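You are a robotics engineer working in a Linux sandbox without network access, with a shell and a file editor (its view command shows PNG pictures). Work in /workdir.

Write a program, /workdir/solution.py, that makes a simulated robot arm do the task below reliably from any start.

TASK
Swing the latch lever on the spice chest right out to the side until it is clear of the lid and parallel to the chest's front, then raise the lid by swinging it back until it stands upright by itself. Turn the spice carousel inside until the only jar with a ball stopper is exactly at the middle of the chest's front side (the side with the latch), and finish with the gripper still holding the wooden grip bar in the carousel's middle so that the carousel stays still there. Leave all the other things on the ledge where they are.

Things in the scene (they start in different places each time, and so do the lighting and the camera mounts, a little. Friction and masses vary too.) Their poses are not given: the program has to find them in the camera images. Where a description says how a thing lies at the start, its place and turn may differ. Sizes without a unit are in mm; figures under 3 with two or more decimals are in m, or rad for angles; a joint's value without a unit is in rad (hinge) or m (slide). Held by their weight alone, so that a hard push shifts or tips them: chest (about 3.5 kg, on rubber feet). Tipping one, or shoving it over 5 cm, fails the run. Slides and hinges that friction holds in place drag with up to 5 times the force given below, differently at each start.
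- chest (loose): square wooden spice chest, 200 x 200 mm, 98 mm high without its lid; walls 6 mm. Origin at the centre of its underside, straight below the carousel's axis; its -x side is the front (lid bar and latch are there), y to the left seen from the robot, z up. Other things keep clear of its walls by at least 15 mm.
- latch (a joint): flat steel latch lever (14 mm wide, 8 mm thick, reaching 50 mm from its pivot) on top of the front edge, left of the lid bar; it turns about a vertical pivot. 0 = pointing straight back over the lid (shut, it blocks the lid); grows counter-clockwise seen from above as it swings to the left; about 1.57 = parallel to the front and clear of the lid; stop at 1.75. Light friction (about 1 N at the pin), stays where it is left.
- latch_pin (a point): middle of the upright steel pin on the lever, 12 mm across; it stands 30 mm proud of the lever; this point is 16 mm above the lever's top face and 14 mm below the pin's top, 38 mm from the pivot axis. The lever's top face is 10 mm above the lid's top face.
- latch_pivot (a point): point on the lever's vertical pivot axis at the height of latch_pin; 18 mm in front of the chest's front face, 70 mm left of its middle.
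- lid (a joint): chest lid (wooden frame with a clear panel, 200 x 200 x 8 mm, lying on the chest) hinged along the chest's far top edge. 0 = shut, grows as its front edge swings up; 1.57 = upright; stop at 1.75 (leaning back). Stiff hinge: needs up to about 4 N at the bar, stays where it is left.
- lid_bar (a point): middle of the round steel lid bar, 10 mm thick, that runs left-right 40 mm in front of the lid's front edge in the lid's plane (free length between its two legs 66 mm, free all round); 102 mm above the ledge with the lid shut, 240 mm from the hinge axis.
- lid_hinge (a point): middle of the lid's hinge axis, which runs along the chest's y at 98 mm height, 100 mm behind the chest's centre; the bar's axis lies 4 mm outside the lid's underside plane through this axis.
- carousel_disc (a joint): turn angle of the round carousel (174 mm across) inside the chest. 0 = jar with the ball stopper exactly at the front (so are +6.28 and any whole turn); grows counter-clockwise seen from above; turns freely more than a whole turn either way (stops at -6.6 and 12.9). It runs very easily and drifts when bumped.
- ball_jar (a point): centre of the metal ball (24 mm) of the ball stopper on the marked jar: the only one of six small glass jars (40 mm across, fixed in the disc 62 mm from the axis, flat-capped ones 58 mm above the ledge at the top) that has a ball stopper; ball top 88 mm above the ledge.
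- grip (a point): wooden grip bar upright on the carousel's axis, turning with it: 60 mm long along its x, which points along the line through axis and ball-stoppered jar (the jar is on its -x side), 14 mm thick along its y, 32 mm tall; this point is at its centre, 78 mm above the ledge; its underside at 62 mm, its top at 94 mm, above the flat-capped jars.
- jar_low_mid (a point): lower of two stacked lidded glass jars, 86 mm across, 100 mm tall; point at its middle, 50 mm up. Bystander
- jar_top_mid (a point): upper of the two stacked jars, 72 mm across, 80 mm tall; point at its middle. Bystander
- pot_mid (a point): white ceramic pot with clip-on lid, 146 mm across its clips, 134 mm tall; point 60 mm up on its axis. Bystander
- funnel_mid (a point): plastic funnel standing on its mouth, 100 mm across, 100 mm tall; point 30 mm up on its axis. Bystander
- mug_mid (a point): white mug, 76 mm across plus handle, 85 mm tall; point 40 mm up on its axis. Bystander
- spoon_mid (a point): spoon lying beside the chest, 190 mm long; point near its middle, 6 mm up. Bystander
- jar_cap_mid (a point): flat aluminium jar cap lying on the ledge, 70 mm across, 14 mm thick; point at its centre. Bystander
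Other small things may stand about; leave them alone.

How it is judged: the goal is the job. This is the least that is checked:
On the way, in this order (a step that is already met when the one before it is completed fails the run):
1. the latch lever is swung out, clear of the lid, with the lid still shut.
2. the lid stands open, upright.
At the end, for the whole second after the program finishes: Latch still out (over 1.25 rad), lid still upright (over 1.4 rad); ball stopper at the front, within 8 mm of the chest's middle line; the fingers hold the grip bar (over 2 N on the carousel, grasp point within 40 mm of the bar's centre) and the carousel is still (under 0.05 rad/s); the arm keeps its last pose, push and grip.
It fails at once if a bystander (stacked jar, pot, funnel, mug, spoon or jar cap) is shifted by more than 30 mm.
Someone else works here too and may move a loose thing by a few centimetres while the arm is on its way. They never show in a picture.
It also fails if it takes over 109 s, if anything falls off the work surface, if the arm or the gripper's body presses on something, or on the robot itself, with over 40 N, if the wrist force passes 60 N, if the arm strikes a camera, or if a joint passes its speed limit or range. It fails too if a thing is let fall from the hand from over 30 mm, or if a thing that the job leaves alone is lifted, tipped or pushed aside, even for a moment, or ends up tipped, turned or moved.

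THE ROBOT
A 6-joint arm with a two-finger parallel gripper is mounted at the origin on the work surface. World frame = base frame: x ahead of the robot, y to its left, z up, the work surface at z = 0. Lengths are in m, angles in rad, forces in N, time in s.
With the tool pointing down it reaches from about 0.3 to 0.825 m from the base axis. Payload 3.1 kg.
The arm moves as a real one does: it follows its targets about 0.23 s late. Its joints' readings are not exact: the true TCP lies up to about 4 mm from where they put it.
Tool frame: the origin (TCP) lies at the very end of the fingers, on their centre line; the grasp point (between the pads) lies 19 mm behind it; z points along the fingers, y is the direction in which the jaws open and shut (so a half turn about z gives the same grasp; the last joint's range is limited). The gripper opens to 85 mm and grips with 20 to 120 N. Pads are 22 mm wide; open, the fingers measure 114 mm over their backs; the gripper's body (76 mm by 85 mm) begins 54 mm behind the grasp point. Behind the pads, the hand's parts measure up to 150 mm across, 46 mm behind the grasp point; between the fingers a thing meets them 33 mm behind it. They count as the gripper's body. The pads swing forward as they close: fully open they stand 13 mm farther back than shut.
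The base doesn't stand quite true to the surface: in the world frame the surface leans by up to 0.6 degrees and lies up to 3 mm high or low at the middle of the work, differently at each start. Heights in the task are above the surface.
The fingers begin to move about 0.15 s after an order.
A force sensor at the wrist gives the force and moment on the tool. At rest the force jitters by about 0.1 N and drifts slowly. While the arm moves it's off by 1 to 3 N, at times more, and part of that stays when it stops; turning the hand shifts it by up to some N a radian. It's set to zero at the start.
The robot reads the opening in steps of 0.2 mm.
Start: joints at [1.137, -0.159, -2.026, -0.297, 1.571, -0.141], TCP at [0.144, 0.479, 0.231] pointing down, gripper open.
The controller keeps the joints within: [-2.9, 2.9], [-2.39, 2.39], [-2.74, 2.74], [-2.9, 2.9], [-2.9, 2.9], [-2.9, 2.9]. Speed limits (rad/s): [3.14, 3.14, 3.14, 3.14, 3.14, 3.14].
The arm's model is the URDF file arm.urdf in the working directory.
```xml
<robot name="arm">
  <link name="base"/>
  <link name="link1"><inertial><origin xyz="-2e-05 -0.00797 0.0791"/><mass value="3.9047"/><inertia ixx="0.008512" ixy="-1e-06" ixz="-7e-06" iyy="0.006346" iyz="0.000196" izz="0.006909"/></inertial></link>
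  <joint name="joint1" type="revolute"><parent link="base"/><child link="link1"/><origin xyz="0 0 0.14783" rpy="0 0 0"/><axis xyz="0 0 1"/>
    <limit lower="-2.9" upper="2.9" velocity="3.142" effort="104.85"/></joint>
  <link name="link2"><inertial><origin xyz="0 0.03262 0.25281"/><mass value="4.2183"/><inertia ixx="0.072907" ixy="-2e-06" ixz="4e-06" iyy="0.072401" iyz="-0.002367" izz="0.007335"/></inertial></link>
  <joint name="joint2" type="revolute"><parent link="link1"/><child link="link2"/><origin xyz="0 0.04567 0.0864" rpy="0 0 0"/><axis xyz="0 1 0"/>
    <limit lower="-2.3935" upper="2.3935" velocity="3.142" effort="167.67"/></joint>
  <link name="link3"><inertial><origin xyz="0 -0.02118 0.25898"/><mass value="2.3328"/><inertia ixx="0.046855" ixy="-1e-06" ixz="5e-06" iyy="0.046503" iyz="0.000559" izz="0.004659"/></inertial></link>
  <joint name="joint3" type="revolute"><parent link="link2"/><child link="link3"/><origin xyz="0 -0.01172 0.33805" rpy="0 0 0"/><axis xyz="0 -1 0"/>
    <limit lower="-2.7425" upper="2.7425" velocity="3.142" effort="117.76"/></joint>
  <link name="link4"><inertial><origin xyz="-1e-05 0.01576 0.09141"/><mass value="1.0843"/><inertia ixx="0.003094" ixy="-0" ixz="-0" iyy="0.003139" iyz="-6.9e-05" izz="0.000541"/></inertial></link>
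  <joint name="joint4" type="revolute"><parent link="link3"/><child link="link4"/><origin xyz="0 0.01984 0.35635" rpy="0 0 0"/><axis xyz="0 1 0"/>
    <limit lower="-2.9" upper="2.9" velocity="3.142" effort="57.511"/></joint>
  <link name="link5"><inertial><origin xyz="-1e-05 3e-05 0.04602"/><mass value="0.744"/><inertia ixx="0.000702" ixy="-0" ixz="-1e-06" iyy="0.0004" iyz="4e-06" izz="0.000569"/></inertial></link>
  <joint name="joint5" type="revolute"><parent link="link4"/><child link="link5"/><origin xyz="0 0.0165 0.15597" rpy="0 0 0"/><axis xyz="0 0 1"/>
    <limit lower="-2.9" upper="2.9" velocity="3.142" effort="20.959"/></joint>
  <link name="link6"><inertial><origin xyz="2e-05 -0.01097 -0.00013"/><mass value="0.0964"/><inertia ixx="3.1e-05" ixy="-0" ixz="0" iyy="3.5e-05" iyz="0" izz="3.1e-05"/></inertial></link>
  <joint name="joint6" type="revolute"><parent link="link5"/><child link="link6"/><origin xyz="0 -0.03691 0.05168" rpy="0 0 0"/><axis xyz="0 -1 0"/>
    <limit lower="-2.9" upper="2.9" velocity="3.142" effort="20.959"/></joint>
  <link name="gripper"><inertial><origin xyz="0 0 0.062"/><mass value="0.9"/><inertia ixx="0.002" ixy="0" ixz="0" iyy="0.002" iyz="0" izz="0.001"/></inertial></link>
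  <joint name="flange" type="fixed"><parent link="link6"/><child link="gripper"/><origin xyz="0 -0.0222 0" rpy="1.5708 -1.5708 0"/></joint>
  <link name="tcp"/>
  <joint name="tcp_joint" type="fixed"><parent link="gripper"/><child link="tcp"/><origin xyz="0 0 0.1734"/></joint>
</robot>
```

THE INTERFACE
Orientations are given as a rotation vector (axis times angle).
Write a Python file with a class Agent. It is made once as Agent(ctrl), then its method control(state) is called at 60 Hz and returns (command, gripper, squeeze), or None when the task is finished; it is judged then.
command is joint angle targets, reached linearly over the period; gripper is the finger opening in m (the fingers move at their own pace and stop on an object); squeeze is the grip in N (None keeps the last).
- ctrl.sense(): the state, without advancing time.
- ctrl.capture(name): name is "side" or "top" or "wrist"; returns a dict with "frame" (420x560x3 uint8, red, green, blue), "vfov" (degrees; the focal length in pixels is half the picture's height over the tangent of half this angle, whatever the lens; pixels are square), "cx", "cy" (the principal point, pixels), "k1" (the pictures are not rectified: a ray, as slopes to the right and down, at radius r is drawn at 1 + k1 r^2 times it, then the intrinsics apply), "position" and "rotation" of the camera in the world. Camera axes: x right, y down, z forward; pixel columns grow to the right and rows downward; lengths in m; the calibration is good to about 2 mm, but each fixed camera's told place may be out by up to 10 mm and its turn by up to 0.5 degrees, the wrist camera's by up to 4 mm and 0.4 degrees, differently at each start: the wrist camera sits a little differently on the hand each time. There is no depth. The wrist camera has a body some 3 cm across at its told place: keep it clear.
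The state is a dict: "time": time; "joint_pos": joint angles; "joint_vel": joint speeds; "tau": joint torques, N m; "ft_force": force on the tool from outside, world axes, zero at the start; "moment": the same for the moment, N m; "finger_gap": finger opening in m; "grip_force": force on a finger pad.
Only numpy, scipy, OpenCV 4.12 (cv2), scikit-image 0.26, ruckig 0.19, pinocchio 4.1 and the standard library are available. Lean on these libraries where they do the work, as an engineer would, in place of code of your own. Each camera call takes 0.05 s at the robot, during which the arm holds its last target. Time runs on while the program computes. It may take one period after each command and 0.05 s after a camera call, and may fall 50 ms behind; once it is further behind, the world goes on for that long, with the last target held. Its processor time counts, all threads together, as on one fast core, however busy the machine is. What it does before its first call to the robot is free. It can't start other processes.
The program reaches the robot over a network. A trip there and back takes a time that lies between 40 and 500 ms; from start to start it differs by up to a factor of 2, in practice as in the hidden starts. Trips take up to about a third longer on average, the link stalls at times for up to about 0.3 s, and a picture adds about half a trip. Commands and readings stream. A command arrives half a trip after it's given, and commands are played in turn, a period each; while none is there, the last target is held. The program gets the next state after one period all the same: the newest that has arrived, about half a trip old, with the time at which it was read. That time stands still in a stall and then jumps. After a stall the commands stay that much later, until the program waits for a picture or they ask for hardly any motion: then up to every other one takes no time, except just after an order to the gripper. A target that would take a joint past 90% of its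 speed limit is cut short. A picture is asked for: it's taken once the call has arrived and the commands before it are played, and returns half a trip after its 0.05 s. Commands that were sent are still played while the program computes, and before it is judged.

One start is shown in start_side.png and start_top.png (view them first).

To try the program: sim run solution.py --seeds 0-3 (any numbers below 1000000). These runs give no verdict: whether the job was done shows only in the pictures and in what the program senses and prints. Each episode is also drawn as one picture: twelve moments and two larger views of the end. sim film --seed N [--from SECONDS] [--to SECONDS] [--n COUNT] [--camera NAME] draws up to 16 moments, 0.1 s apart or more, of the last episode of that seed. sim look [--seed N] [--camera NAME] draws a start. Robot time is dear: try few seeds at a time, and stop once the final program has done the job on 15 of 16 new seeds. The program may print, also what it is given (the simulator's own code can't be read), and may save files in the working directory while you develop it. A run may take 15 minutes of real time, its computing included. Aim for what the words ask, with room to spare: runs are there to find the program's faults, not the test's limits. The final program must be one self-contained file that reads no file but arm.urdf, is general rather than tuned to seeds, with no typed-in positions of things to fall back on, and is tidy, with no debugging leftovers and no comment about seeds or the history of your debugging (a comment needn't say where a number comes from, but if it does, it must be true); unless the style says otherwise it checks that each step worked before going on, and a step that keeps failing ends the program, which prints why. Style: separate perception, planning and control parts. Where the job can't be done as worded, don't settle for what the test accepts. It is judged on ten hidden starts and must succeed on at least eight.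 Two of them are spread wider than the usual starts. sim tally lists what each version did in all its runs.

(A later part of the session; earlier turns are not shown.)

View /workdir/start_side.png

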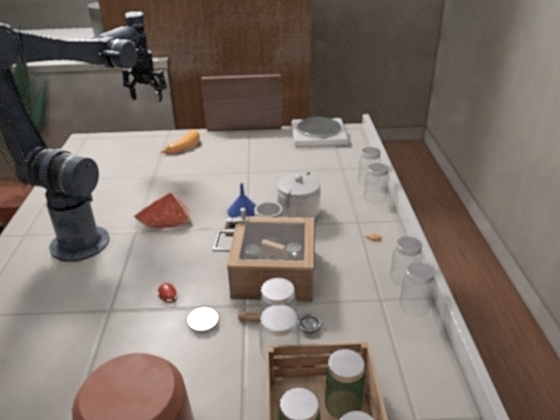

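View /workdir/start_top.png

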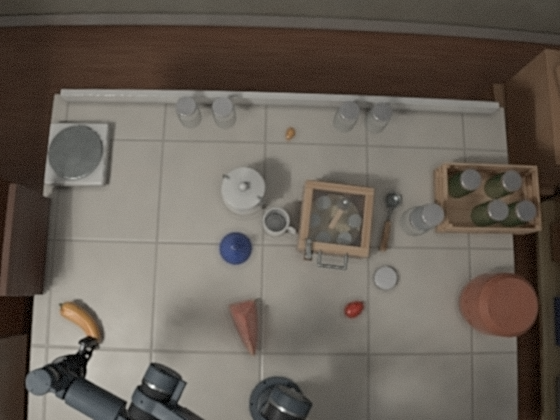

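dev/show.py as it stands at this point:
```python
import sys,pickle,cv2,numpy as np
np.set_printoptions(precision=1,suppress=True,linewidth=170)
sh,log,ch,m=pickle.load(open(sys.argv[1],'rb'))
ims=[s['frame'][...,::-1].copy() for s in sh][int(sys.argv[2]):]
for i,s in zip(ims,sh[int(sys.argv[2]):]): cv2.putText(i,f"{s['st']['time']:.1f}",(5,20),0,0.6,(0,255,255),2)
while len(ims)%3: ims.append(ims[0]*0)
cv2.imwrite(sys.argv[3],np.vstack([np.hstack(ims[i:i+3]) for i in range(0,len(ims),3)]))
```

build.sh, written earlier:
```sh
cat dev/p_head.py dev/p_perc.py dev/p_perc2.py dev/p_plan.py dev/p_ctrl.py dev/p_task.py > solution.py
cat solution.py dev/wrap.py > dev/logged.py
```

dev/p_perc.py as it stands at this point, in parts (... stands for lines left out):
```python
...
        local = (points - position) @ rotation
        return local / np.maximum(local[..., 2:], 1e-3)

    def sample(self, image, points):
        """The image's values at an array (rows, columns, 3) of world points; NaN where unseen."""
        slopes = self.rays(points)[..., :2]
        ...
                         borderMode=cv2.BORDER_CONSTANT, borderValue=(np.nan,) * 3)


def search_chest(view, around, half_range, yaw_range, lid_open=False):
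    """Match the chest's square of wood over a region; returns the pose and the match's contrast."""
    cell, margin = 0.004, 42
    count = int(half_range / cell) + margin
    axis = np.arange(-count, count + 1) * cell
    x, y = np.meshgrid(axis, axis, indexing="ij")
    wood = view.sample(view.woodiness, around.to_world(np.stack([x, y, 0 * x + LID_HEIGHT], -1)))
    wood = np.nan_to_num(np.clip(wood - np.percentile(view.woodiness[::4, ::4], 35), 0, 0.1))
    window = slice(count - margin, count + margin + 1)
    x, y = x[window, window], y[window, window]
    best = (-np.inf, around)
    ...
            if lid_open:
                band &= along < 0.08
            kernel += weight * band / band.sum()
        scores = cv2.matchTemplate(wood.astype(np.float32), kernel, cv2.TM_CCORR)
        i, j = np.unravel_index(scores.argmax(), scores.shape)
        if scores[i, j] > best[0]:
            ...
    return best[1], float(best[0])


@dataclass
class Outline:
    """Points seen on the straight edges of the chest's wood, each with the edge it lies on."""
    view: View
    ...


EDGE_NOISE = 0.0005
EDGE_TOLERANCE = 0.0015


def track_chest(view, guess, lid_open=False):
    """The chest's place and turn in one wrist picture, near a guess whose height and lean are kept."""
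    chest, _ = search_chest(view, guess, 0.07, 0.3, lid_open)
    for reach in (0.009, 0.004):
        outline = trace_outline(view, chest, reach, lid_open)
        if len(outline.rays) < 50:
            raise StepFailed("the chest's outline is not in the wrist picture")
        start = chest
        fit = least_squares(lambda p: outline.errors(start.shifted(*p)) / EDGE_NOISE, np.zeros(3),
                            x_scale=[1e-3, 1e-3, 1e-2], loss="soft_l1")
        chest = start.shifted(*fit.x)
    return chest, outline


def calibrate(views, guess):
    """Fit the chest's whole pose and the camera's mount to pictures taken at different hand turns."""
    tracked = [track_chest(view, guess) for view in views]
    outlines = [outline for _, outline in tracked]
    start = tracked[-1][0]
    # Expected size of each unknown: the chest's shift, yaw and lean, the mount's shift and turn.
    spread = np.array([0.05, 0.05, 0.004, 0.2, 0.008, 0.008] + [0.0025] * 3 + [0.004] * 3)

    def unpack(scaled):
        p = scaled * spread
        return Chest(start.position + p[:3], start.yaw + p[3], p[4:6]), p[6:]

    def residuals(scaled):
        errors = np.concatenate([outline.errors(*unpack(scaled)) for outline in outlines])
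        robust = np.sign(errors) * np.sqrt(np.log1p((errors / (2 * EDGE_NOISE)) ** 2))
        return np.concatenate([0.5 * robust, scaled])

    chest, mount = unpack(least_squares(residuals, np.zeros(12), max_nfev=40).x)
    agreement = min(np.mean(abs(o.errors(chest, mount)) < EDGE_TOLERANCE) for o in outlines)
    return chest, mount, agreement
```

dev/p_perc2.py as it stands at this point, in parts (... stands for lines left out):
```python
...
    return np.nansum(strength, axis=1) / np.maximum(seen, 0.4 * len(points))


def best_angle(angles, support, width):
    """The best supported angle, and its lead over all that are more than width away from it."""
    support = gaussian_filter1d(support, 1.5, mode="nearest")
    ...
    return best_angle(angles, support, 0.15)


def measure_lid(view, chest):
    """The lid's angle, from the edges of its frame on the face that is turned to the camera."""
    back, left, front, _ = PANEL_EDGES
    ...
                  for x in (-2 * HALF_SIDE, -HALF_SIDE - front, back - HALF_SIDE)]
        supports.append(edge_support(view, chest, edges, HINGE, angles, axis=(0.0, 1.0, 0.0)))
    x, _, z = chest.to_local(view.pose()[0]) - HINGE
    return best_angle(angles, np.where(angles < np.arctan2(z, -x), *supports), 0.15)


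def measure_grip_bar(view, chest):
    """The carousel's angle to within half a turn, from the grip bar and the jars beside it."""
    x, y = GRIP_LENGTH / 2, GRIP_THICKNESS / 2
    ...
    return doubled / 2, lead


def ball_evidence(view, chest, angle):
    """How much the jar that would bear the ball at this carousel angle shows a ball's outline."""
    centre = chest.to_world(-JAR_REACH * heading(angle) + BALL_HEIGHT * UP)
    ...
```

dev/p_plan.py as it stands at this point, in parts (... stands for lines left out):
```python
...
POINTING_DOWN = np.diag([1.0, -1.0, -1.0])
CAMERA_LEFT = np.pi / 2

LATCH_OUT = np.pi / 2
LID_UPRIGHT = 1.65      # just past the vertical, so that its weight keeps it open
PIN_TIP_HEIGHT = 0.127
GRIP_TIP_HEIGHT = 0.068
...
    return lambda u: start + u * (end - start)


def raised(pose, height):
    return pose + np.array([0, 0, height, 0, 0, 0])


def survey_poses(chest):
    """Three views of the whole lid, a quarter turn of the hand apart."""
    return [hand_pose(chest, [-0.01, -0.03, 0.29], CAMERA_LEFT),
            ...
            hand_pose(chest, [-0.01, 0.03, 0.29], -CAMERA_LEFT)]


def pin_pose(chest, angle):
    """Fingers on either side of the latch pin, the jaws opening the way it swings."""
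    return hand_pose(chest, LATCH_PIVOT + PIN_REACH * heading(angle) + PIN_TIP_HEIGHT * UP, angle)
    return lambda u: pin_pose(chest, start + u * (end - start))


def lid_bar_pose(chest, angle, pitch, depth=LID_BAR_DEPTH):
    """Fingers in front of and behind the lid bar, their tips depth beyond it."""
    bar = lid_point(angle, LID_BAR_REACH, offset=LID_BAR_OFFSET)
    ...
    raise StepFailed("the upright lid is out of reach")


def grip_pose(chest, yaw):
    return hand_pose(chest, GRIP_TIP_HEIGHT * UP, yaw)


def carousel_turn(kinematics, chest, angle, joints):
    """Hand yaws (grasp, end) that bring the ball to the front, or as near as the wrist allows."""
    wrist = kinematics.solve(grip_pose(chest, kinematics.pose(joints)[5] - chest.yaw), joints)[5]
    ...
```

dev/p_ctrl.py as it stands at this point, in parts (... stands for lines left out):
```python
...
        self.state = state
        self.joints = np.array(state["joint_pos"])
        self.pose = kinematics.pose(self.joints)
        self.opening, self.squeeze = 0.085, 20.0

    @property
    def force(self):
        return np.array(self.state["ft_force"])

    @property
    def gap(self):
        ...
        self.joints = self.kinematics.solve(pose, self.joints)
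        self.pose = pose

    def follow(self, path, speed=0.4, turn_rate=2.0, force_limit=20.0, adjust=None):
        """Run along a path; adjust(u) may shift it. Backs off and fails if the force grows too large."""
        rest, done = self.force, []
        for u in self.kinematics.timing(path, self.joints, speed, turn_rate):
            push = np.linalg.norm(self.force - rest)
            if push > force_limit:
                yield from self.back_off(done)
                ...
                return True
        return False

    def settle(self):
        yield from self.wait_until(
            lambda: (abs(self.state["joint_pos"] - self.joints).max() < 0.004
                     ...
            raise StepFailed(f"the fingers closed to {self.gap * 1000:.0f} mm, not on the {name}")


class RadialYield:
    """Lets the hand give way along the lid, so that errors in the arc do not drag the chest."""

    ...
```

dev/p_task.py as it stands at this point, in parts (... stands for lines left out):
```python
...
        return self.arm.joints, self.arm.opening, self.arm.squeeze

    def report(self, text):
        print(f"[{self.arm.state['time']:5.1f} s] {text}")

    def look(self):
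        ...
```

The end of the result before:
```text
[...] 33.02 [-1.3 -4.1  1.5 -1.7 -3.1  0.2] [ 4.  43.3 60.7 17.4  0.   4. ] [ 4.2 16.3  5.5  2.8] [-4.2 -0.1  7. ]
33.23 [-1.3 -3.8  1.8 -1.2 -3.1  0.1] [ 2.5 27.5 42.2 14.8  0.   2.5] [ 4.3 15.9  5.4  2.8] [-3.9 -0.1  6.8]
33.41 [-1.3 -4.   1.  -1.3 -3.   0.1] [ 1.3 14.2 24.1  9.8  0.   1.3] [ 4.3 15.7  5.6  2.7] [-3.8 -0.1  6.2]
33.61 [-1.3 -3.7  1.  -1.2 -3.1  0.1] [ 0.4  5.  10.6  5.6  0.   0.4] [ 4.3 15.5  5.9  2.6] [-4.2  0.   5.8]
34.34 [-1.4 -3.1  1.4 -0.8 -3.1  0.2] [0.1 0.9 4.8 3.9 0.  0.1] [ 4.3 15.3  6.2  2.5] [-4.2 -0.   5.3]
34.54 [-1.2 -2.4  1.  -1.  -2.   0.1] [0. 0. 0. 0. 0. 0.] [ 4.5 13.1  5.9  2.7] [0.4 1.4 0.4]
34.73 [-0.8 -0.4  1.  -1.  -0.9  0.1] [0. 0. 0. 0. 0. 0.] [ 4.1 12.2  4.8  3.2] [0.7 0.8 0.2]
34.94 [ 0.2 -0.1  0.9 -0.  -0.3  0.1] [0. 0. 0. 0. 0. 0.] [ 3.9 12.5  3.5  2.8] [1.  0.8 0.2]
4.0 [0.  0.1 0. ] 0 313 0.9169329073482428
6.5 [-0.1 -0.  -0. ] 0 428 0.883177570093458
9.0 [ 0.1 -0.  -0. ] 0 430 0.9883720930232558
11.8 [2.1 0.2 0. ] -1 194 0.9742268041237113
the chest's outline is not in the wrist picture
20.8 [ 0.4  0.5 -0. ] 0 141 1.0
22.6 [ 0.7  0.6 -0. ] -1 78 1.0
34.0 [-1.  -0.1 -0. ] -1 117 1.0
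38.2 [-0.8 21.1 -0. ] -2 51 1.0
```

```bash
cd /workdir; python3 - <<'E'
def sub(f,a,b):
    s=open(f).read(); assert a in s,(f,a); open(f,'w').write(s.replace(a,b))
def between(f,a,b,new):
    s=open(f).read(); i=s.index(a); j=s.index(b,i) if b else len(s); open(f,'w').write(s[:i]+new+s[j:])
P='dev/p_perc.py'
between(P,"    def sample(","def search_chest",'''    def sample(self, image, points, extend=False):
        """The image's values at an array (rows, columns, 3) of world points.

        Where a point is not seen the value is NaN or, with extend, that at the nearest border.
        """
        slopes = np.clip(self.rays(points)[..., :2], -1.2, 1.2)
        hidden = slopes[..., 1] > self.max_slope
        slopes[hidden, 1] = self.max_slope
        radius2 = (slopes ** 2).sum(axis=-1, keepdims=True)
        pixels = (slopes * (1 + self.k1 * radius2) * self.focal + self.centre).astype(np.float32)
        if not extend:
            pixels[hidden] = -10
        return cv2.remap(image, pixels[..., 0], pixels[..., 1], cv2.INTER_LINEAR,
                         borderMode=cv2.BORDER_REPLICATE if extend else cv2.BORDER_CONSTANT,
                         borderValue=(np.nan,) * 3)


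''')
sub(P,'''    wood = view.sample(view.woodiness, around.to_world(np.stack([x, y, 0 * x + LID_HEIGHT], -1)))
    wood = np.nan_to_num(np.clip(wood - np.percentile(view.woodiness[::4, ::4], 35), 0, 0.1))
''','''    plane = around.to_world(np.stack([x, y, np.full_like(x, LID_HEIGHT)], axis=-1))
    wood = view.sample(view.woodiness, plane, extend=True)
    wood = np.clip(wood - np.percentile(view.woodiness[::4, ::4], 35), 0, 0.1).astype(np.float32)
''')
sub(P,"cv2.matchTemplate(wood.astype(np.float32),","cv2.matchTemplate(wood,")
sub(P,'''@dataclass
class Outline''','''def find_chest(view):
    """A rough pose of the shut chest anywhere in the arm's reach; its front faces the robot."""
    middle_of_reach = Chest(np.array([0.55, 0.0, 0.0]), 0.0)
    chest, contrast = search_chest(view, middle_of_reach, 0.45, 0.75)
    if contrast < 0.02:
        raise StepFailed("there is no chest in the top picture")
    return chest


@dataclass
class Outline''')
between(P,"def track_chest",None,'''def track_chest(view, guess, lid_open=False):
    """The chest's place and turn in one wrist picture, near a guess whose height and lean are kept."""
    chest, _ = search_chest(view, guess, 0.07, 0.3, lid_open)
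    for reach in (0.009, 0.004):
        outline = trace_outline(view, chest, reach, lid_open)
        if min(abs(outline.normals[:, :2]).sum(axis=0)) < 15:
            raise StepFailed("too little of the chest's outline is in the wrist picture")
        start = chest
        fit = least_squares(lambda p: outline.errors(start.shifted(*p)) / EDGE_NOISE, np.zeros(3),
                            x_scale=[1e-3, 1e-3, 1e-2], loss="soft_l1")
        chest = start.shifted(*fit.x)
    return chest, outline


def calibrate(outlines, start):
    """Fit the chest's whole pose and the camera's mount to outlines seen at different hand turns."""
    # Expected size of each unknown: the chest's shift, yaw and lean, the mount's shift and turn.
    spread = np.array([0.05, 0.05, 0.004, 0.2, 0.008, 0.008] + [0.0025] * 3 + [0.004] * 3)

    def unpack(scaled):
        p = scaled * spread
        return Chest(start.position + p[:3], start.yaw + p[3], p[4:6]), p[6:]

    def residuals(scaled):
        errors = np.concatenate([outline.errors(*unpack(scaled)) for outline in outlines])
        robust = np.sign(errors) * np.sqrt(np.log1p((errors / (2 * EDGE_NOISE)) ** 2))
        return np.concatenate([0.5 * robust, scaled])

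    chest, mount = unpack(least_squares(residuals, np.zeros(12), max_nfev=40).x)
    agreement = min(np.mean(abs(o.errors(chest, mount)) < 3 * EDGE_NOISE) for o in outlines)
    if agreement < 0.7 or abs(mount[:3]).max() > 0.007:
        raise StepFailed("the wrist pictures disagree on where the chest is")
    return chest, mount


''')
sub(P,"EDGE_TOLERANCE = 0.0015\n","")
P='dev/p_perc2.py'
between(P,"def best_angle","def measure_lid",'''def best_angle(angles, support, rivals, name):
    """The best supported angle, provided it clearly leads all that are a rivals' distance from it."""
    support = gaussian_filter1d(support, 1.5, mode="nearest")
    best = support.argmax()
    distance = abs(angles - angles[best])
    lead = support[best] - support[(distance > rivals[0]) & (distance < rivals[1])].max()
    if lead < 0.08:
        raise StepFailed(f"the {name} cannot be made out in the wrist picture")
    return float(angles[best])


def measure_latch(view, chest):
    x, y = LEVER_LENGTH, LEVER_WIDTH / 2
    edges = [segment([0.012, side, LEVER_HEIGHT], [x, side, LEVER_HEIGHT], 20) for side in (-y, y)]
    edges.append(segment([x, -y, LEVER_HEIGHT], [x, y, LEVER_HEIGHT], 6))
    edges.append(circle([PIN_REACH, 0.0, PIN_HEIGHT], PIN_THICKNESS / 2, 24))
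    angles = np.arange(-0.3, 1.9, 0.01)
    support = edge_support(view, chest, edges, LATCH_PIVOT, angles)
    return best_angle(angles, support, (0.2, np.pi), "latch")


''')
sub(P,'*supports), 0.15)','*supports), (0.15, np.pi), "lid")')
between(P,"def measure_grip_bar","def ball_evidence",'''def measure_carousel(view, chest, around, half_range):
    """The carousel's angle near a guess, from its grip bar and flat caps; its axis may be a bit off."""
    x, y = GRIP_LENGTH / 2, GRIP_THICKNESS / 2
    edges = [segment([-x, side, GRIP_HEIGHT], [x, side, GRIP_HEIGHT], 30) for side in (-y, y)]
    edges += [segment([end, -y, GRIP_HEIGHT], [end, y, GRIP_HEIGHT], 6) for end in (-x, x)]
    edges += [circle(JAR_REACH * heading(k * np.pi / 3) + CAP_HEIGHT * UP, JAR_RADIUS, 20)
              for k in range(-2, 3)]
    angles = around + np.arange(-half_range, half_range, 0.01)
    play = (-0.0015, 0.0, 0.0015)
    supports = [edge_support(view, chest, edges, np.array([dx, dy, 0.0]), angles)
                for dx in play for dy in play]
    return best_angle(angles, max(supports, key=np.max), (0.2, 2.5), "carousel")


''')
open(P,'a').write('''def find_ball(view, chest):
    """The carousel's angle: the grip bar gives it to half a turn, and the ball settles the rest."""
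    angle = measure_carousel(view, chest, 0.0, np.pi / 2 + 0.1)
    here, opposite = (ball_evidence(view, chest, a) for a in (angle, angle + np.pi))
    if not max(here, opposite) > 1.5 * min(here, opposite) or np.isnan(here + opposite):
        raise StepFailed("the ball stopper cannot be told from the flat caps")
    return wrap(angle if here > opposite else angle + np.pi)


''')
P='dev/p_plan.py'
sub(P,"LID_UPRIGHT = 1.65","LID_UPRIGHT = 1.66")
between(P,"def survey_poses","def pin_pose",'''def survey_pose(chest, yaw, height=0.30):
    """A view of the whole chest, with the camera a little to one side of its middle."""
    return hand_pose(chest, [-0.015, 0.0, height] - 0.045 * heading(yaw), yaw)


def front_view_pose(chest):
    """A close view of the latch and the lid bar."""
    return hand_pose(chest, [-0.125, 0.0, 0.18], CAMERA_LEFT)


''')
between(P,"def carousel_turn",None,'''def carousel_turn(angle, neutral):
    """Hand yaws (grasp, end) that turn the ball to the front, which an end of zero means.

    neutral is the yaw at the middle of the wrist's range. Where that range is too short,
    the bar is taken the other way round and brought a quarter turn nearer.
    """
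    if abs(angle - neutral) < 2.45:
        return angle, 0.0
    grasp = angle - np.sign(angle) * np.pi
    return grasp, grasp - np.sign(angle) * np.pi / 2


''')
sub(P,'''def raised(pose, height):
    return pose + np.array([0, 0, height, 0, 0, 0])
''','''def drawn_back(pose, distance):
    """The pose moved back along the fingers."""
    return pose + np.concatenate([turn([*pose[3:5], 0.0]) @ UP * distance, np.zeros(3)])
''')
between(P,"def lid_bar_pose","def grip_pose",'''def lid_bar_pose(chest, angle, final_pitch):
    """Fingers in front of and behind the lid bar. It turns between the pads, so the hand need not."""
    pitch = final_pitch * angle / LID_UPRIGHT
    bar = lid_point(angle, LID_BAR_REACH, offset=LID_BAR_OFFSET)
    return drawn_back(hand_pose(chest, bar, CAMERA_LEFT, pitch), -LID_BAR_DEPTH)


def lid_path(chest, start, final_pitch, clearance=0.0):
    return lambda u: drawn_back(lid_bar_pose(chest, start + u * (LID_UPRIGHT - start), final_pitch),
                                clearance)


def lid_pitch(kinematics, chest, joints):
    """The least final pitch of the hand with which the arc, and drawing back from it, is in reach."""
    for pitch in (0.0, 0.15, 0.3, 0.45, 0.6):
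        if all(kinematics.can_follow(lid_path(chest, 0.0, pitch, clearance), joints)
               for clearance in (0.0, HOVER + 0.015)):
            return pitch
    raise StepFailed("the upright lid is out of reach")


''')
sub(P,"LATCH_OUT = ","HOVER = 0.05            # from a grasp back to where the fingers are clear\nLATCH_OUT = ")
P='dev/p_ctrl.py'
sub(P,'''force_limit=20.0, adjust=None):
        """Run along a path; adjust(u) may shift it. Backs off and fails if the force grows too large."""
        rest, done = self.force, []
''','''force_limit=20.0, adjust=None):
        """Run along a path; adjust(u) may shift it. Backs off and fails if the force grows too large."""
        done = []
''')
sub(P,"self.force - rest)","self.force)")
sub(P,'''        return np.array(self.state["ft_force"])
''','''        return self.state["ft_force"] - self.force_offset

    def tare(self):
        """Take the present reading as no force; call it only while the hand touches nothing."""
        self.force_offset = np.array(self.state["ft_force"])
''')
sub(P,"        self.opening, self.squeeze = 0.085, 20.0\n","        self.opening, self.squeeze = 0.085, 20.0\n        self.force_offset = np.zeros(3)\n")
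between(P,"    def settle","    def open",'''    def settle(self, tolerance=0.003):
        yield from self.wait_until(
            lambda: (abs(self.state["joint_pos"] - self.joints).max() < tolerance
                     and abs(self.state["joint_vel"]).max() < 0.012), hold=0.05, timeout=1.5)

    def settle_in_contact(self):
        """In contact, friction leaves the joints some way from their targets."""
        yield from self.settle(tolerance=0.025)

    def reach_in(self, pose):
        """The last, slow stretch to a grasp, in which nothing should be touched."""
        self.tare()
        yield from self.move(pose, speed=0.07, force_limit=9.0)
        yield from self.settle()
        if np.linalg.norm(self.force) > 9.0:
            raise StepFailed("the fingers came down on something")
        self.tare()

''')
between(P,"class RadialYield",None,'''class LidGuide:
    """Watches the held lid bar, and gives way along the lid so that the chest is not dragged."""

    DEADBAND, GAIN, RANGE = 5.0, 0.00025, 0.008

    def __init__(self, arm, chest, start):
        self.arm, self.chest, self.start = arm, chest, start
        self.angle = start
        self.shift = 0.0

    def outwards(self, angle):
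        return self.chest.rotation @ (lid_point(angle, 1.0) - HINGE)

    def watch(self):
        """Update the lid's angle from where the hand holds the bar."""
        if self.arm.gap < LID_BAR_THICKNESS / 2:
            raise StepFailed("the lid bar slipped out of the fingers")
        tcp = self.arm.kinematics.placement(np.array(self.arm.state["joint_pos"]))
        x, _, z = self.chest.to_local(tcp.act(-LID_BAR_DEPTH * UP)) - HINGE
        self.angle = max(0.0, np.arctan2(z, -x) - LID_BAR_OFFSET / LID_BAR_REACH)

    def adjust(self, u):
        self.watch()
        pull = self.arm.force @ self.outwards(self.angle)
        excess = pull - np.clip(pull, -self.DEADBAND, self.DEADBAND)
        self.shift = np.clip(self.shift + self.GAIN * excess * PERIOD, -self.RANGE, self.RANGE)
        return self.shift * self.outwards(self.start + u * (LID_UPRIGHT - self.start))


''')
E
cat > dev/p_task.py <<'E'
# ======================================================================================
# The task
# ======================================================================================

TRIES = 3
FINGER_ROOM = 0.036     # opening with which the fingers pass the pin and the bars
ABOVE_LID = 0.375       # fingertip height that clears the lid at any angle


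class Agent:
    def __init__(self, ctrl):
        self.ctrl = ctrl
        self.kinematics = Kinematics()
        self.arm = Arm(self.kinematics, ctrl.sense())
        self.home = self.arm.pose
        self.chest = None
        self.mount = np.zeros(6)
        self.latch_angle = None
        self.lid_angle = 0.0
        self.engaged = False    # the fingers are down among the chest's parts
        self.script = self.run()

    def control(self, state):
        self.arm.state = state
        try:
            next(self.script)
        except StopIteration:
            return None
        except StepFailed as failure:
            self.report(f"giving up: {failure}")
            return None
        return self.arm.joints, self.arm.opening, self.arm.squeeze

    def report(self, text):
        print(f"[{self.arm.state['time']:5.1f} s] {text}")

    def run(self):
        yield from self.attempt("locate the chest", self.locate_chest)
        yield from self.attempt("swing the latch out", self.swing_latch)
        yield from self.attempt("raise the lid", self.raise_lid)
        yield from self.attempt("turn the carousel", self.turn_carousel)

    def attempt(self, name, step):
        for _ in range(TRIES):
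            try:
                yield from step()
                return
            except StepFailed as failure:
                self.report(f"could not {name}: {failure}")
            yield from self.let_go()
        raise StepFailed(f"{TRIES} tries to {name} failed")

    # ---- shared moves ----

    def look(self):
        yield from self.arm.settle(0.025 if self.engaged else 0.003)
        if not self.engaged:
            self.arm.tare()
        return View(self.ctrl.capture("wrist"), on_wrist=True, mount=self.mount)

    def look_from(self, pose_for, lid_open=False):
        """Go to a pose relative to the chest and look; follow the chest if it has been moved."""
        for _ in range(TRIES):
            yield from self.arm.move(pose_for(self.chest))
            view = yield from self.look()
            expected = self.chest
            self.chest, _ = track_chest(view, expected, lid_open)
            moved = self.chest.distance_to(expected)
            if moved < 0.008:
                return view
            self.report(f"the chest is {moved * 1000:.0f} mm from where it was")
        raise StepFailed("the chest does not stay in one place")

    def reach_in(self, pose):
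        self.engaged = True
        yield from self.arm.reach_in(pose)

    def let_go(self):
        if self.engaged:
            yield from self.arm.open(FINGER_ROOM)
            yield from self.arm.move(drawn_back(self.arm.pose, HOVER), speed=0.15, force_limit=45.0)
            self.engaged = False

    # ---- steps ----

    def locate_chest(self):
        yield from self.arm.move(self.home)
        yield from self.arm.settle()
        chest = find_chest(View(self.ctrl.capture("top"), on_wrist=False))
        outlines = []
        for yaw in (CAMERA_LEFT, 0.0, -CAMERA_LEFT):
            yield from self.arm.move(survey_pose(chest, yaw))
            view = yield from self.look()
            chest, outline = track_chest(view, chest)
            outlines.append(outline)
        self.chest, view.mount = calibrate(outlines, chest)
        self.latch_angle = measure_latch(view, self.chest)
        self.mount = view.mount
        self.report(f"chest at {np.round(self.chest.position, 3)}, turned {self.chest.yaw:.2f} rad; "
                    f"latch at {self.latch_angle:.2f} rad")

    def swing_latch(self):
        arm = self.arm
        arm.opening = FINGER_ROOM
        view = yield from self.look_from(lambda c: drawn_back(pin_pose(c, self.latch_angle), HOVER))
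        start = self.latch_angle = measure_latch(view, self.chest)
        yield from arm.move(drawn_back(pin_pose(self.chest, start), HOVER))
        yield from self.reach_in(pin_pose(self.chest, start))

        # The pin is pushed from between loose fingers, along which it is free to slide.
        yield from arm.open(PIN_THICKNESS + 0.006)
        yield from arm.follow(latch_path(self.chest, start, LATCH_OUT), turn_rate=1.0, force_limit=28.0)
        self.latch_angle = LATCH_OUT
        yield from arm.settle_in_contact()

        # Once out of contact the arm comes to its true target; closing then centres the pin there.
        yield from arm.open(FINGER_ROOM)
        yield from arm.settle()
        yield from arm.grasp(PIN_THICKNESS, 20.0, "latch pin")
        yield from self.let_go()

        view = yield from self.look_from(front_view_pose)
        self.latch_angle = measure_latch(view, self.chest)
        if abs(self.latch_angle - LATCH_OUT) > 0.1:
            raise StepFailed(f"the latch stands at {self.latch_angle:.2f} rad")
        self.report(f"latch out at {self.latch_angle:.2f} rad")

    def raise_lid(self):
        arm = self.arm
        pitch = lid_pitch(self.kinematics, self.chest, arm.joints)
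        if self.lid_angle < 0.03:
            yield from self.look_from(lambda c: drawn_back(lid_bar_pose(c, 0.0, pitch), HOVER))
        grasp = lid_bar_pose(self.chest, self.lid_angle, pitch)
        yield from arm.move(drawn_back(grasp, HOVER))

        # Coming up to the grasp takes up the joints' friction in the direction of the lift.
        yield from self.reach_in(drawn_back(grasp, -0.004))
        yield from self.reach_in(grasp)
        yield from arm.grasp(LID_BAR_THICKNESS, 25.0, "lid bar")
        guide = LidGuide(arm, self.chest, self.lid_angle)
        try:
            yield from arm.follow(lid_path(self.chest, guide.start, pitch), speed=0.09,
                                  force_limit=38.0, adjust=guide.adjust)
            yield from arm.settle_in_contact()
            guide.watch()
        finally:
            self.lid_angle = guide.angle
        yield from self.let_go()

        view = yield from self.look_from(lambda c: survey_pose(c, CAMERA_LEFT, ABOVE_LID), lid_open=True)
        self.lid_angle = measure_lid(view, self.chest)
        if self.lid_angle < np.pi / 2:
            raise StepFailed(f"the lid stands at {self.lid_angle:.2f} rad")
        self.report(f"lid upright at {self.lid_angle:.2f} rad")

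    def turn_carousel(self):
        for _ in range(2):
            if (yield from self.grasp_and_turn()):
                yield from self.trim_carousel()
                return
            yield from self.let_go()
        raise StepFailed("the ball does not come nearer the front")

    def grasp_and_turn(self):
        """Turn the ball towards the front; returns whether it got all the way."""
        arm = self.arm
        view = yield from self.look_from(lambda c: survey_pose(c, CAMERA_LEFT, 0.28), lid_open=True)
        angle = find_ball(view, self.chest)
        self.report(f"carousel at {angle:.2f} rad")
        grasp, end = carousel_turn(angle, neutral=CAMERA_LEFT + arm.joints[5])

        yield from arm.move(drawn_back(grip_pose(self.chest, grasp), HOVER))
        view = yield from self.look()
        grasp += measure_carousel(view, self.chest, angle, 0.45) - angle
        yield from self.reach_in(grip_pose(self.chest, grasp))
        yield from arm.grasp(GRIP_THICKNESS, 30.0, "grip bar")
        yield from arm.move(grip_pose(self.chest, end), turn_rate=1.2, force_limit=28.0)
        yield from arm.settle_in_contact()
        return end == 0.0

    def trim_carousel(self):
        """Check the held carousel against the picture, and correct what is left."""
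        arm = self.arm
        for _ in range(TRIES):
            view = yield from self.look()
            angle = measure_carousel(view, self.chest, 0.0, 0.45)
            if abs(angle) < 0.035:
                break
            yield from arm.move(arm.pose - [0, 0, 0, 0, 0, angle], turn_rate=0.5, force_limit=28.0)
        else:
            raise StepFailed(f"the carousel stays at {angle:.2f} rad")
        if not (yield from arm.wait_until(lambda: arm.holds(GRIP_THICKNESS), 0.5, 1.5)):
            raise StepFailed("the grip bar is not held")
        self.report(f"done: carousel held at {angle:.2f} rad")
E
cat >> dev/wrap.py <<'E'
_ba=best_angle
def best_angle(angles,support,rivals,name):
    s=gaussian_filter1d(support,1.5,mode='nearest'); b=s.argmax(); d=abs(angles-angles[b])
    print(f"        {name} {angles[b]:.2f} top {s[b]:.2f} lead {s[b]-s[(d>rivals[0])&(d<rivals[1])].max():.2f}")
    return _ba(angles,support,rivals,name)
_be=ball_evidence
def ball_evidence(*a):
    r=_be(*a); print(f"        ball {r:.1f}"); return r
_tc=track_chest
def track_chest(v,g,o=False):
    c,l=_tc(v,g,o); print(f"        track {np.round(g.to_local(c.position)[:2]*1e3,1)} {(c.yaw-g.yaw)*1e3:.0f} n {len(l.rays)} in {np.mean(abs(l.errors(c))<0.0015):.2f}"); return c,l
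E
sh dev/build.sh; sim run dev/logged.py --seeds 0-3
```

```text
seed 0: ran (53.71 s, 0.6 s of it while the program computed)
  peaks (forces smoothed over 0.04 s; joint_speed as a share of its limit): {'wrist_N': 17.27, 'joint_speed': 0.6}
  printed:
            track [-4.8 -8.5] 9 n 427 in 0.38
            track [-2.1  3.6] -3 n 424 in 0.35
            track [3.5 2.5] 1 n 427 in 0.35
            latch 0.11 top 0.75 lead 0.66
    [  9.3 s] chest at [0.568 0.127 0.005], turned -0.08 rad; latch at 0.11 rad
            track [0.6 0.2] 1 n 203 in 0.92
            latch 0.10 top 0.56 lead 0.47
            track [0.4 0.6] -1 n 122 in 1.00
            latch 1.57 top 0.55 lead 0.46
    [ 22.7 s] latch out at 1.57 rad
            track [0.4 0.2] -1 n 78 in 1.00
            track [-1.7 -0.9] -0 n 179 in 1.00
            lid 1.67 top 0.63 lead 0.21
    [ 40.9 s] lid upright at 1.67 rad
            track [0.7 0.2] 0 n 179 in 1.00
            carousel 1.22 top 0.75 lead 0.34
            ball 60.8
            ball 3.2
    [ 42.9 s] carousel at 1.22 rad
            carousel 1.22 top 0.72 lead 0.50
            carousel 0.00 top 0.80 lead 0.66
    [ 51.5 s] done: carousel held at 0.00 rad
    data/r_1799221799.30.pkl
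seed 1: ran (53.22 s, 0.53 s of it while the program computed)
  peaks (forces smoothed over 0.04 s; joint_speed as a share of its limit): {'wrist_N': 18.17, 'joint_speed': 0.62}
  printed:
            track [  3.8 -23.1] 19 n 369 in 0.90
            track [1.4 5.2] 1 n 427 in 0.89
            track [ 5.6 -1.5] 0 n 430 in 0.91
            latch 0.19 top 0.57 lead 0.50
    [  9.1 s] chest at [0.609 0.057 0.002], turned 0.27 rad; latch at 0.19 rad
            track [1.9 0. ] -1 n 193 in 0.98
            latch 0.20 top 0.42 lead 0.36
            track [-1.4  0.3] 1 n 134 in 1.00
            latch 1.54 top 0.52 lead 0.42
    [ 21.5 s] latch out at 1.54 rad
            track [0.2 0.1] -0 n 81 in 1.00
            track [-1.  -0.4] 1 n 179 in 1.00
            lid 1.67 top 0.71 lead 0.26
    [ 38.5 s] lid upright at 1.67 rad
            track [0.3 0.1] -1 n 178 in 1.00
            carousel 1.35 top 0.79 lead 0.42
            ball 3.8
            ball 15.9
    [ 40.3 s] carousel at -1.79 rad
            carousel -1.80 top 0.80 lead 0.55
            carousel 0.01 top 0.73 lead 0.63
    [ 51.3 s] done: carousel held at 0.01 rad
    data/r_1799221799.65.pkl
seed 2: ran (55.76 s, 0.56 s of it while the program computed)
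  peaks (forces smoothed over 0.04 s; joint_speed as a share of its limit): {'wrist_N': 15.53, 'joint_speed': 0.62}
  printed:
            track [ -7.  -10.4] 1 n 426 in 0.99
            track [-3.9  1.8] -0 n 424 in 0.99
            track [1.7 4.1] 0 n 423 in 0.99
            latch 0.20 top 0.69 lead 0.57
    [  9.8 s] chest at [ 0.58  -0.033  0.001], turned -0.25 rad; latch at 0.20 rad
            track [0.2 0.4] 1 n 177 in 1.00
            latch 0.20 top 0.39 lead 0.23
            track [ 0.1 -0.6] -0 n 122 in 1.00
            latch 1.59 top 0.44 lead 0.33
    [ 23.2 s] latch out at 1.59 rad
            track [ 0.2 -0. ] -1 n 78 in 1.00
            track [0.5 0.3] -2 n 178 in 1.00
            lid 1.66 top 0.60 lead 0.19
    [ 41.1 s] lid upright at 1.66 rad
            track [ 0.2 -0. ] 1 n 178 in 1.00
            carousel -1.44 top 0.61 lead 0.27
            ball 32.8
            ball 5.9
    [ 43.0 s] carousel at -1.44 rad
            carousel -1.44 top 0.78 lead 0.54
            carousel 0.00 top 0.75 lead 0.60
    [ 53.6 s] done: carousel held at 0.00 rad
    data/r_1799221807.68.pkl
seed 3: ran (52.27 s, 0.6 s of it while the program computed)
  peaks (forces smoothed over 0.04 s; joint_speed as a share of its limit): {'wrist_N': 15.88, 'joint_speed': 0.61}
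  printed:
            track [2. 5.] -3 n 427 in 0.98
            track [0.7 1.1] -0 n 424 in 0.98
            track [ 1.3 -0.5] -0 n 424 in 0.97
            latch 0.18 top 0.50 lead 0.41
    [  9.5 s] chest at [0.613 0.005 0.002], turned 0.05 rad; latch at 0.18 rad
            track [0.9 0. ] 1 n 191 in 1.00
            latch 0.19 top 0.37 lead 0.22
            track [-0.1  0.6] -1 n 127 in 1.00
            latch 1.56 top 0.44 lead 0.35
    [ 22.2 s] latch out at 1.56 rad
            track [0.4 0.2] 0 n 80 in 1.00
            track [-1.1 -1.1] -2 n 178 in 1.00
            lid 1.67 top 0.71 lead 0.23
    [ 39.3 s] lid upright at 1.67 rad
            track [0.6 0.5] 1 n 178 in 1.00
            carousel -1.03 top 0.74 lead 0.36
            ball 43.0
            ball 3.2
    [ 41.1 s] carousel at -1.03 rad
            carousel -1.03 top 0.84 lead 0.68
            carousel -0.01 top 0.75 lead 0.60
    [ 50.3 s] done: carousel held at -0.01 rad
    data/r_1799221796.23.pkl
seed 0 drawn, picture: /workdir/pics/film_18_0.png
seed 1 drawn, picture: /workdir/pics/film_18_1.png
seed 2 drawn, picture: /workdir/pics/film_18_2.png
seed 3 drawn, picture: /workdir/pics/film_18_3.png
4 run
```

View /workdir/pics/film_18_1.png

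```bash
cd /workdir; python3 dev/show.py data/r_1799221807.68.pkl 4 pics/m.png
cat > dev/stats.py <<'E'
import sys,pickle
exec(open('solution.py').read())
np.set_printoptions(precision=0,suppress=True,linewidth=190)
k=Kinematics()
for f in sys.argv[1:]:
    sh,log,ch,m=pickle.load(open(f,'rb'))
    if ch is None: continue
    c=Chest(*ch)
    G=np.array([l[0]['finger_gap'] for l in log]); F=np.array([l[0]['ft_force'] for l in log])@c.rotation
    P=np.array([c.to_local(k.placement(l[0]['joint_pos']).act(-0.021*UP)) for l in log])
    i=np.flatnonzero((G<0.0100)&(G>0.006))
    if len(i)==0: continue
    F0=F[i[0]-25]; a=np.arctan2(P[i,2]-0.098,0.1-P[i,0]); f=F[i]-F0
    t=-(f[:,0]*np.sin(a)+f[:,2]*np.cos(a)); r=-f[:,0]*np.cos(a)+f[:,2]*np.sin(a)
    b=[(a>x)&(a<x+0.2) for x in np.arange(0.03,1.6,0.2)]
    print('tan',np.array([t[x].mean() for x in b]),'rad',np.array([r[x].mean() for x in b]),'max',np.linalg.norm(f,axis=1).max().round())
E
python3 dev/stats.py data/r_17992217* data/r_17992218*
```

View /workdir/pics/m.png

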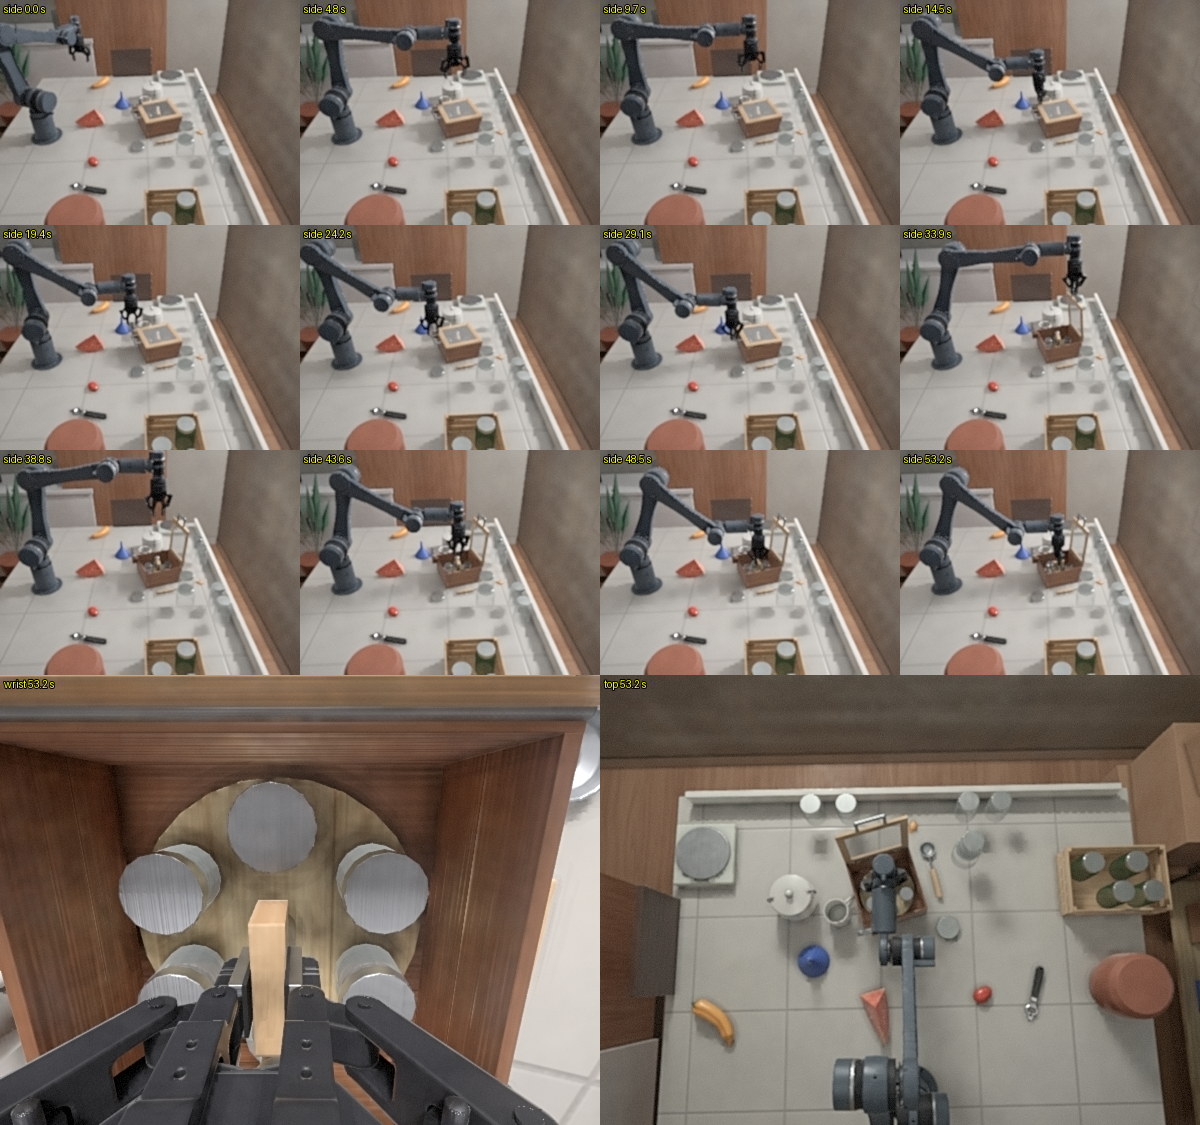

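```text
tan [6. 6. 6. 6. 6. 6. 5. 5.] rad [-0. 11.  1.  5.  8.  6.  5.  5.] max 17.0
tan [6. 7. 6. 6. 6. 6. 6. 6.] rad [-7.  6.  7.  3.  4.  4.  3.  3.] max 27.0
tan [6. 6. 6. 6. 6. 6. 5. 5.] rad [ 2. 13.  1. -4.  2.  3.  3.  4.] max 19.0
tan [6. 7. 7. 7. 6. 6. 6. 6.] rad [-1. 10.  4.  7.  7.  6.  5.  4.] max 16.0
```

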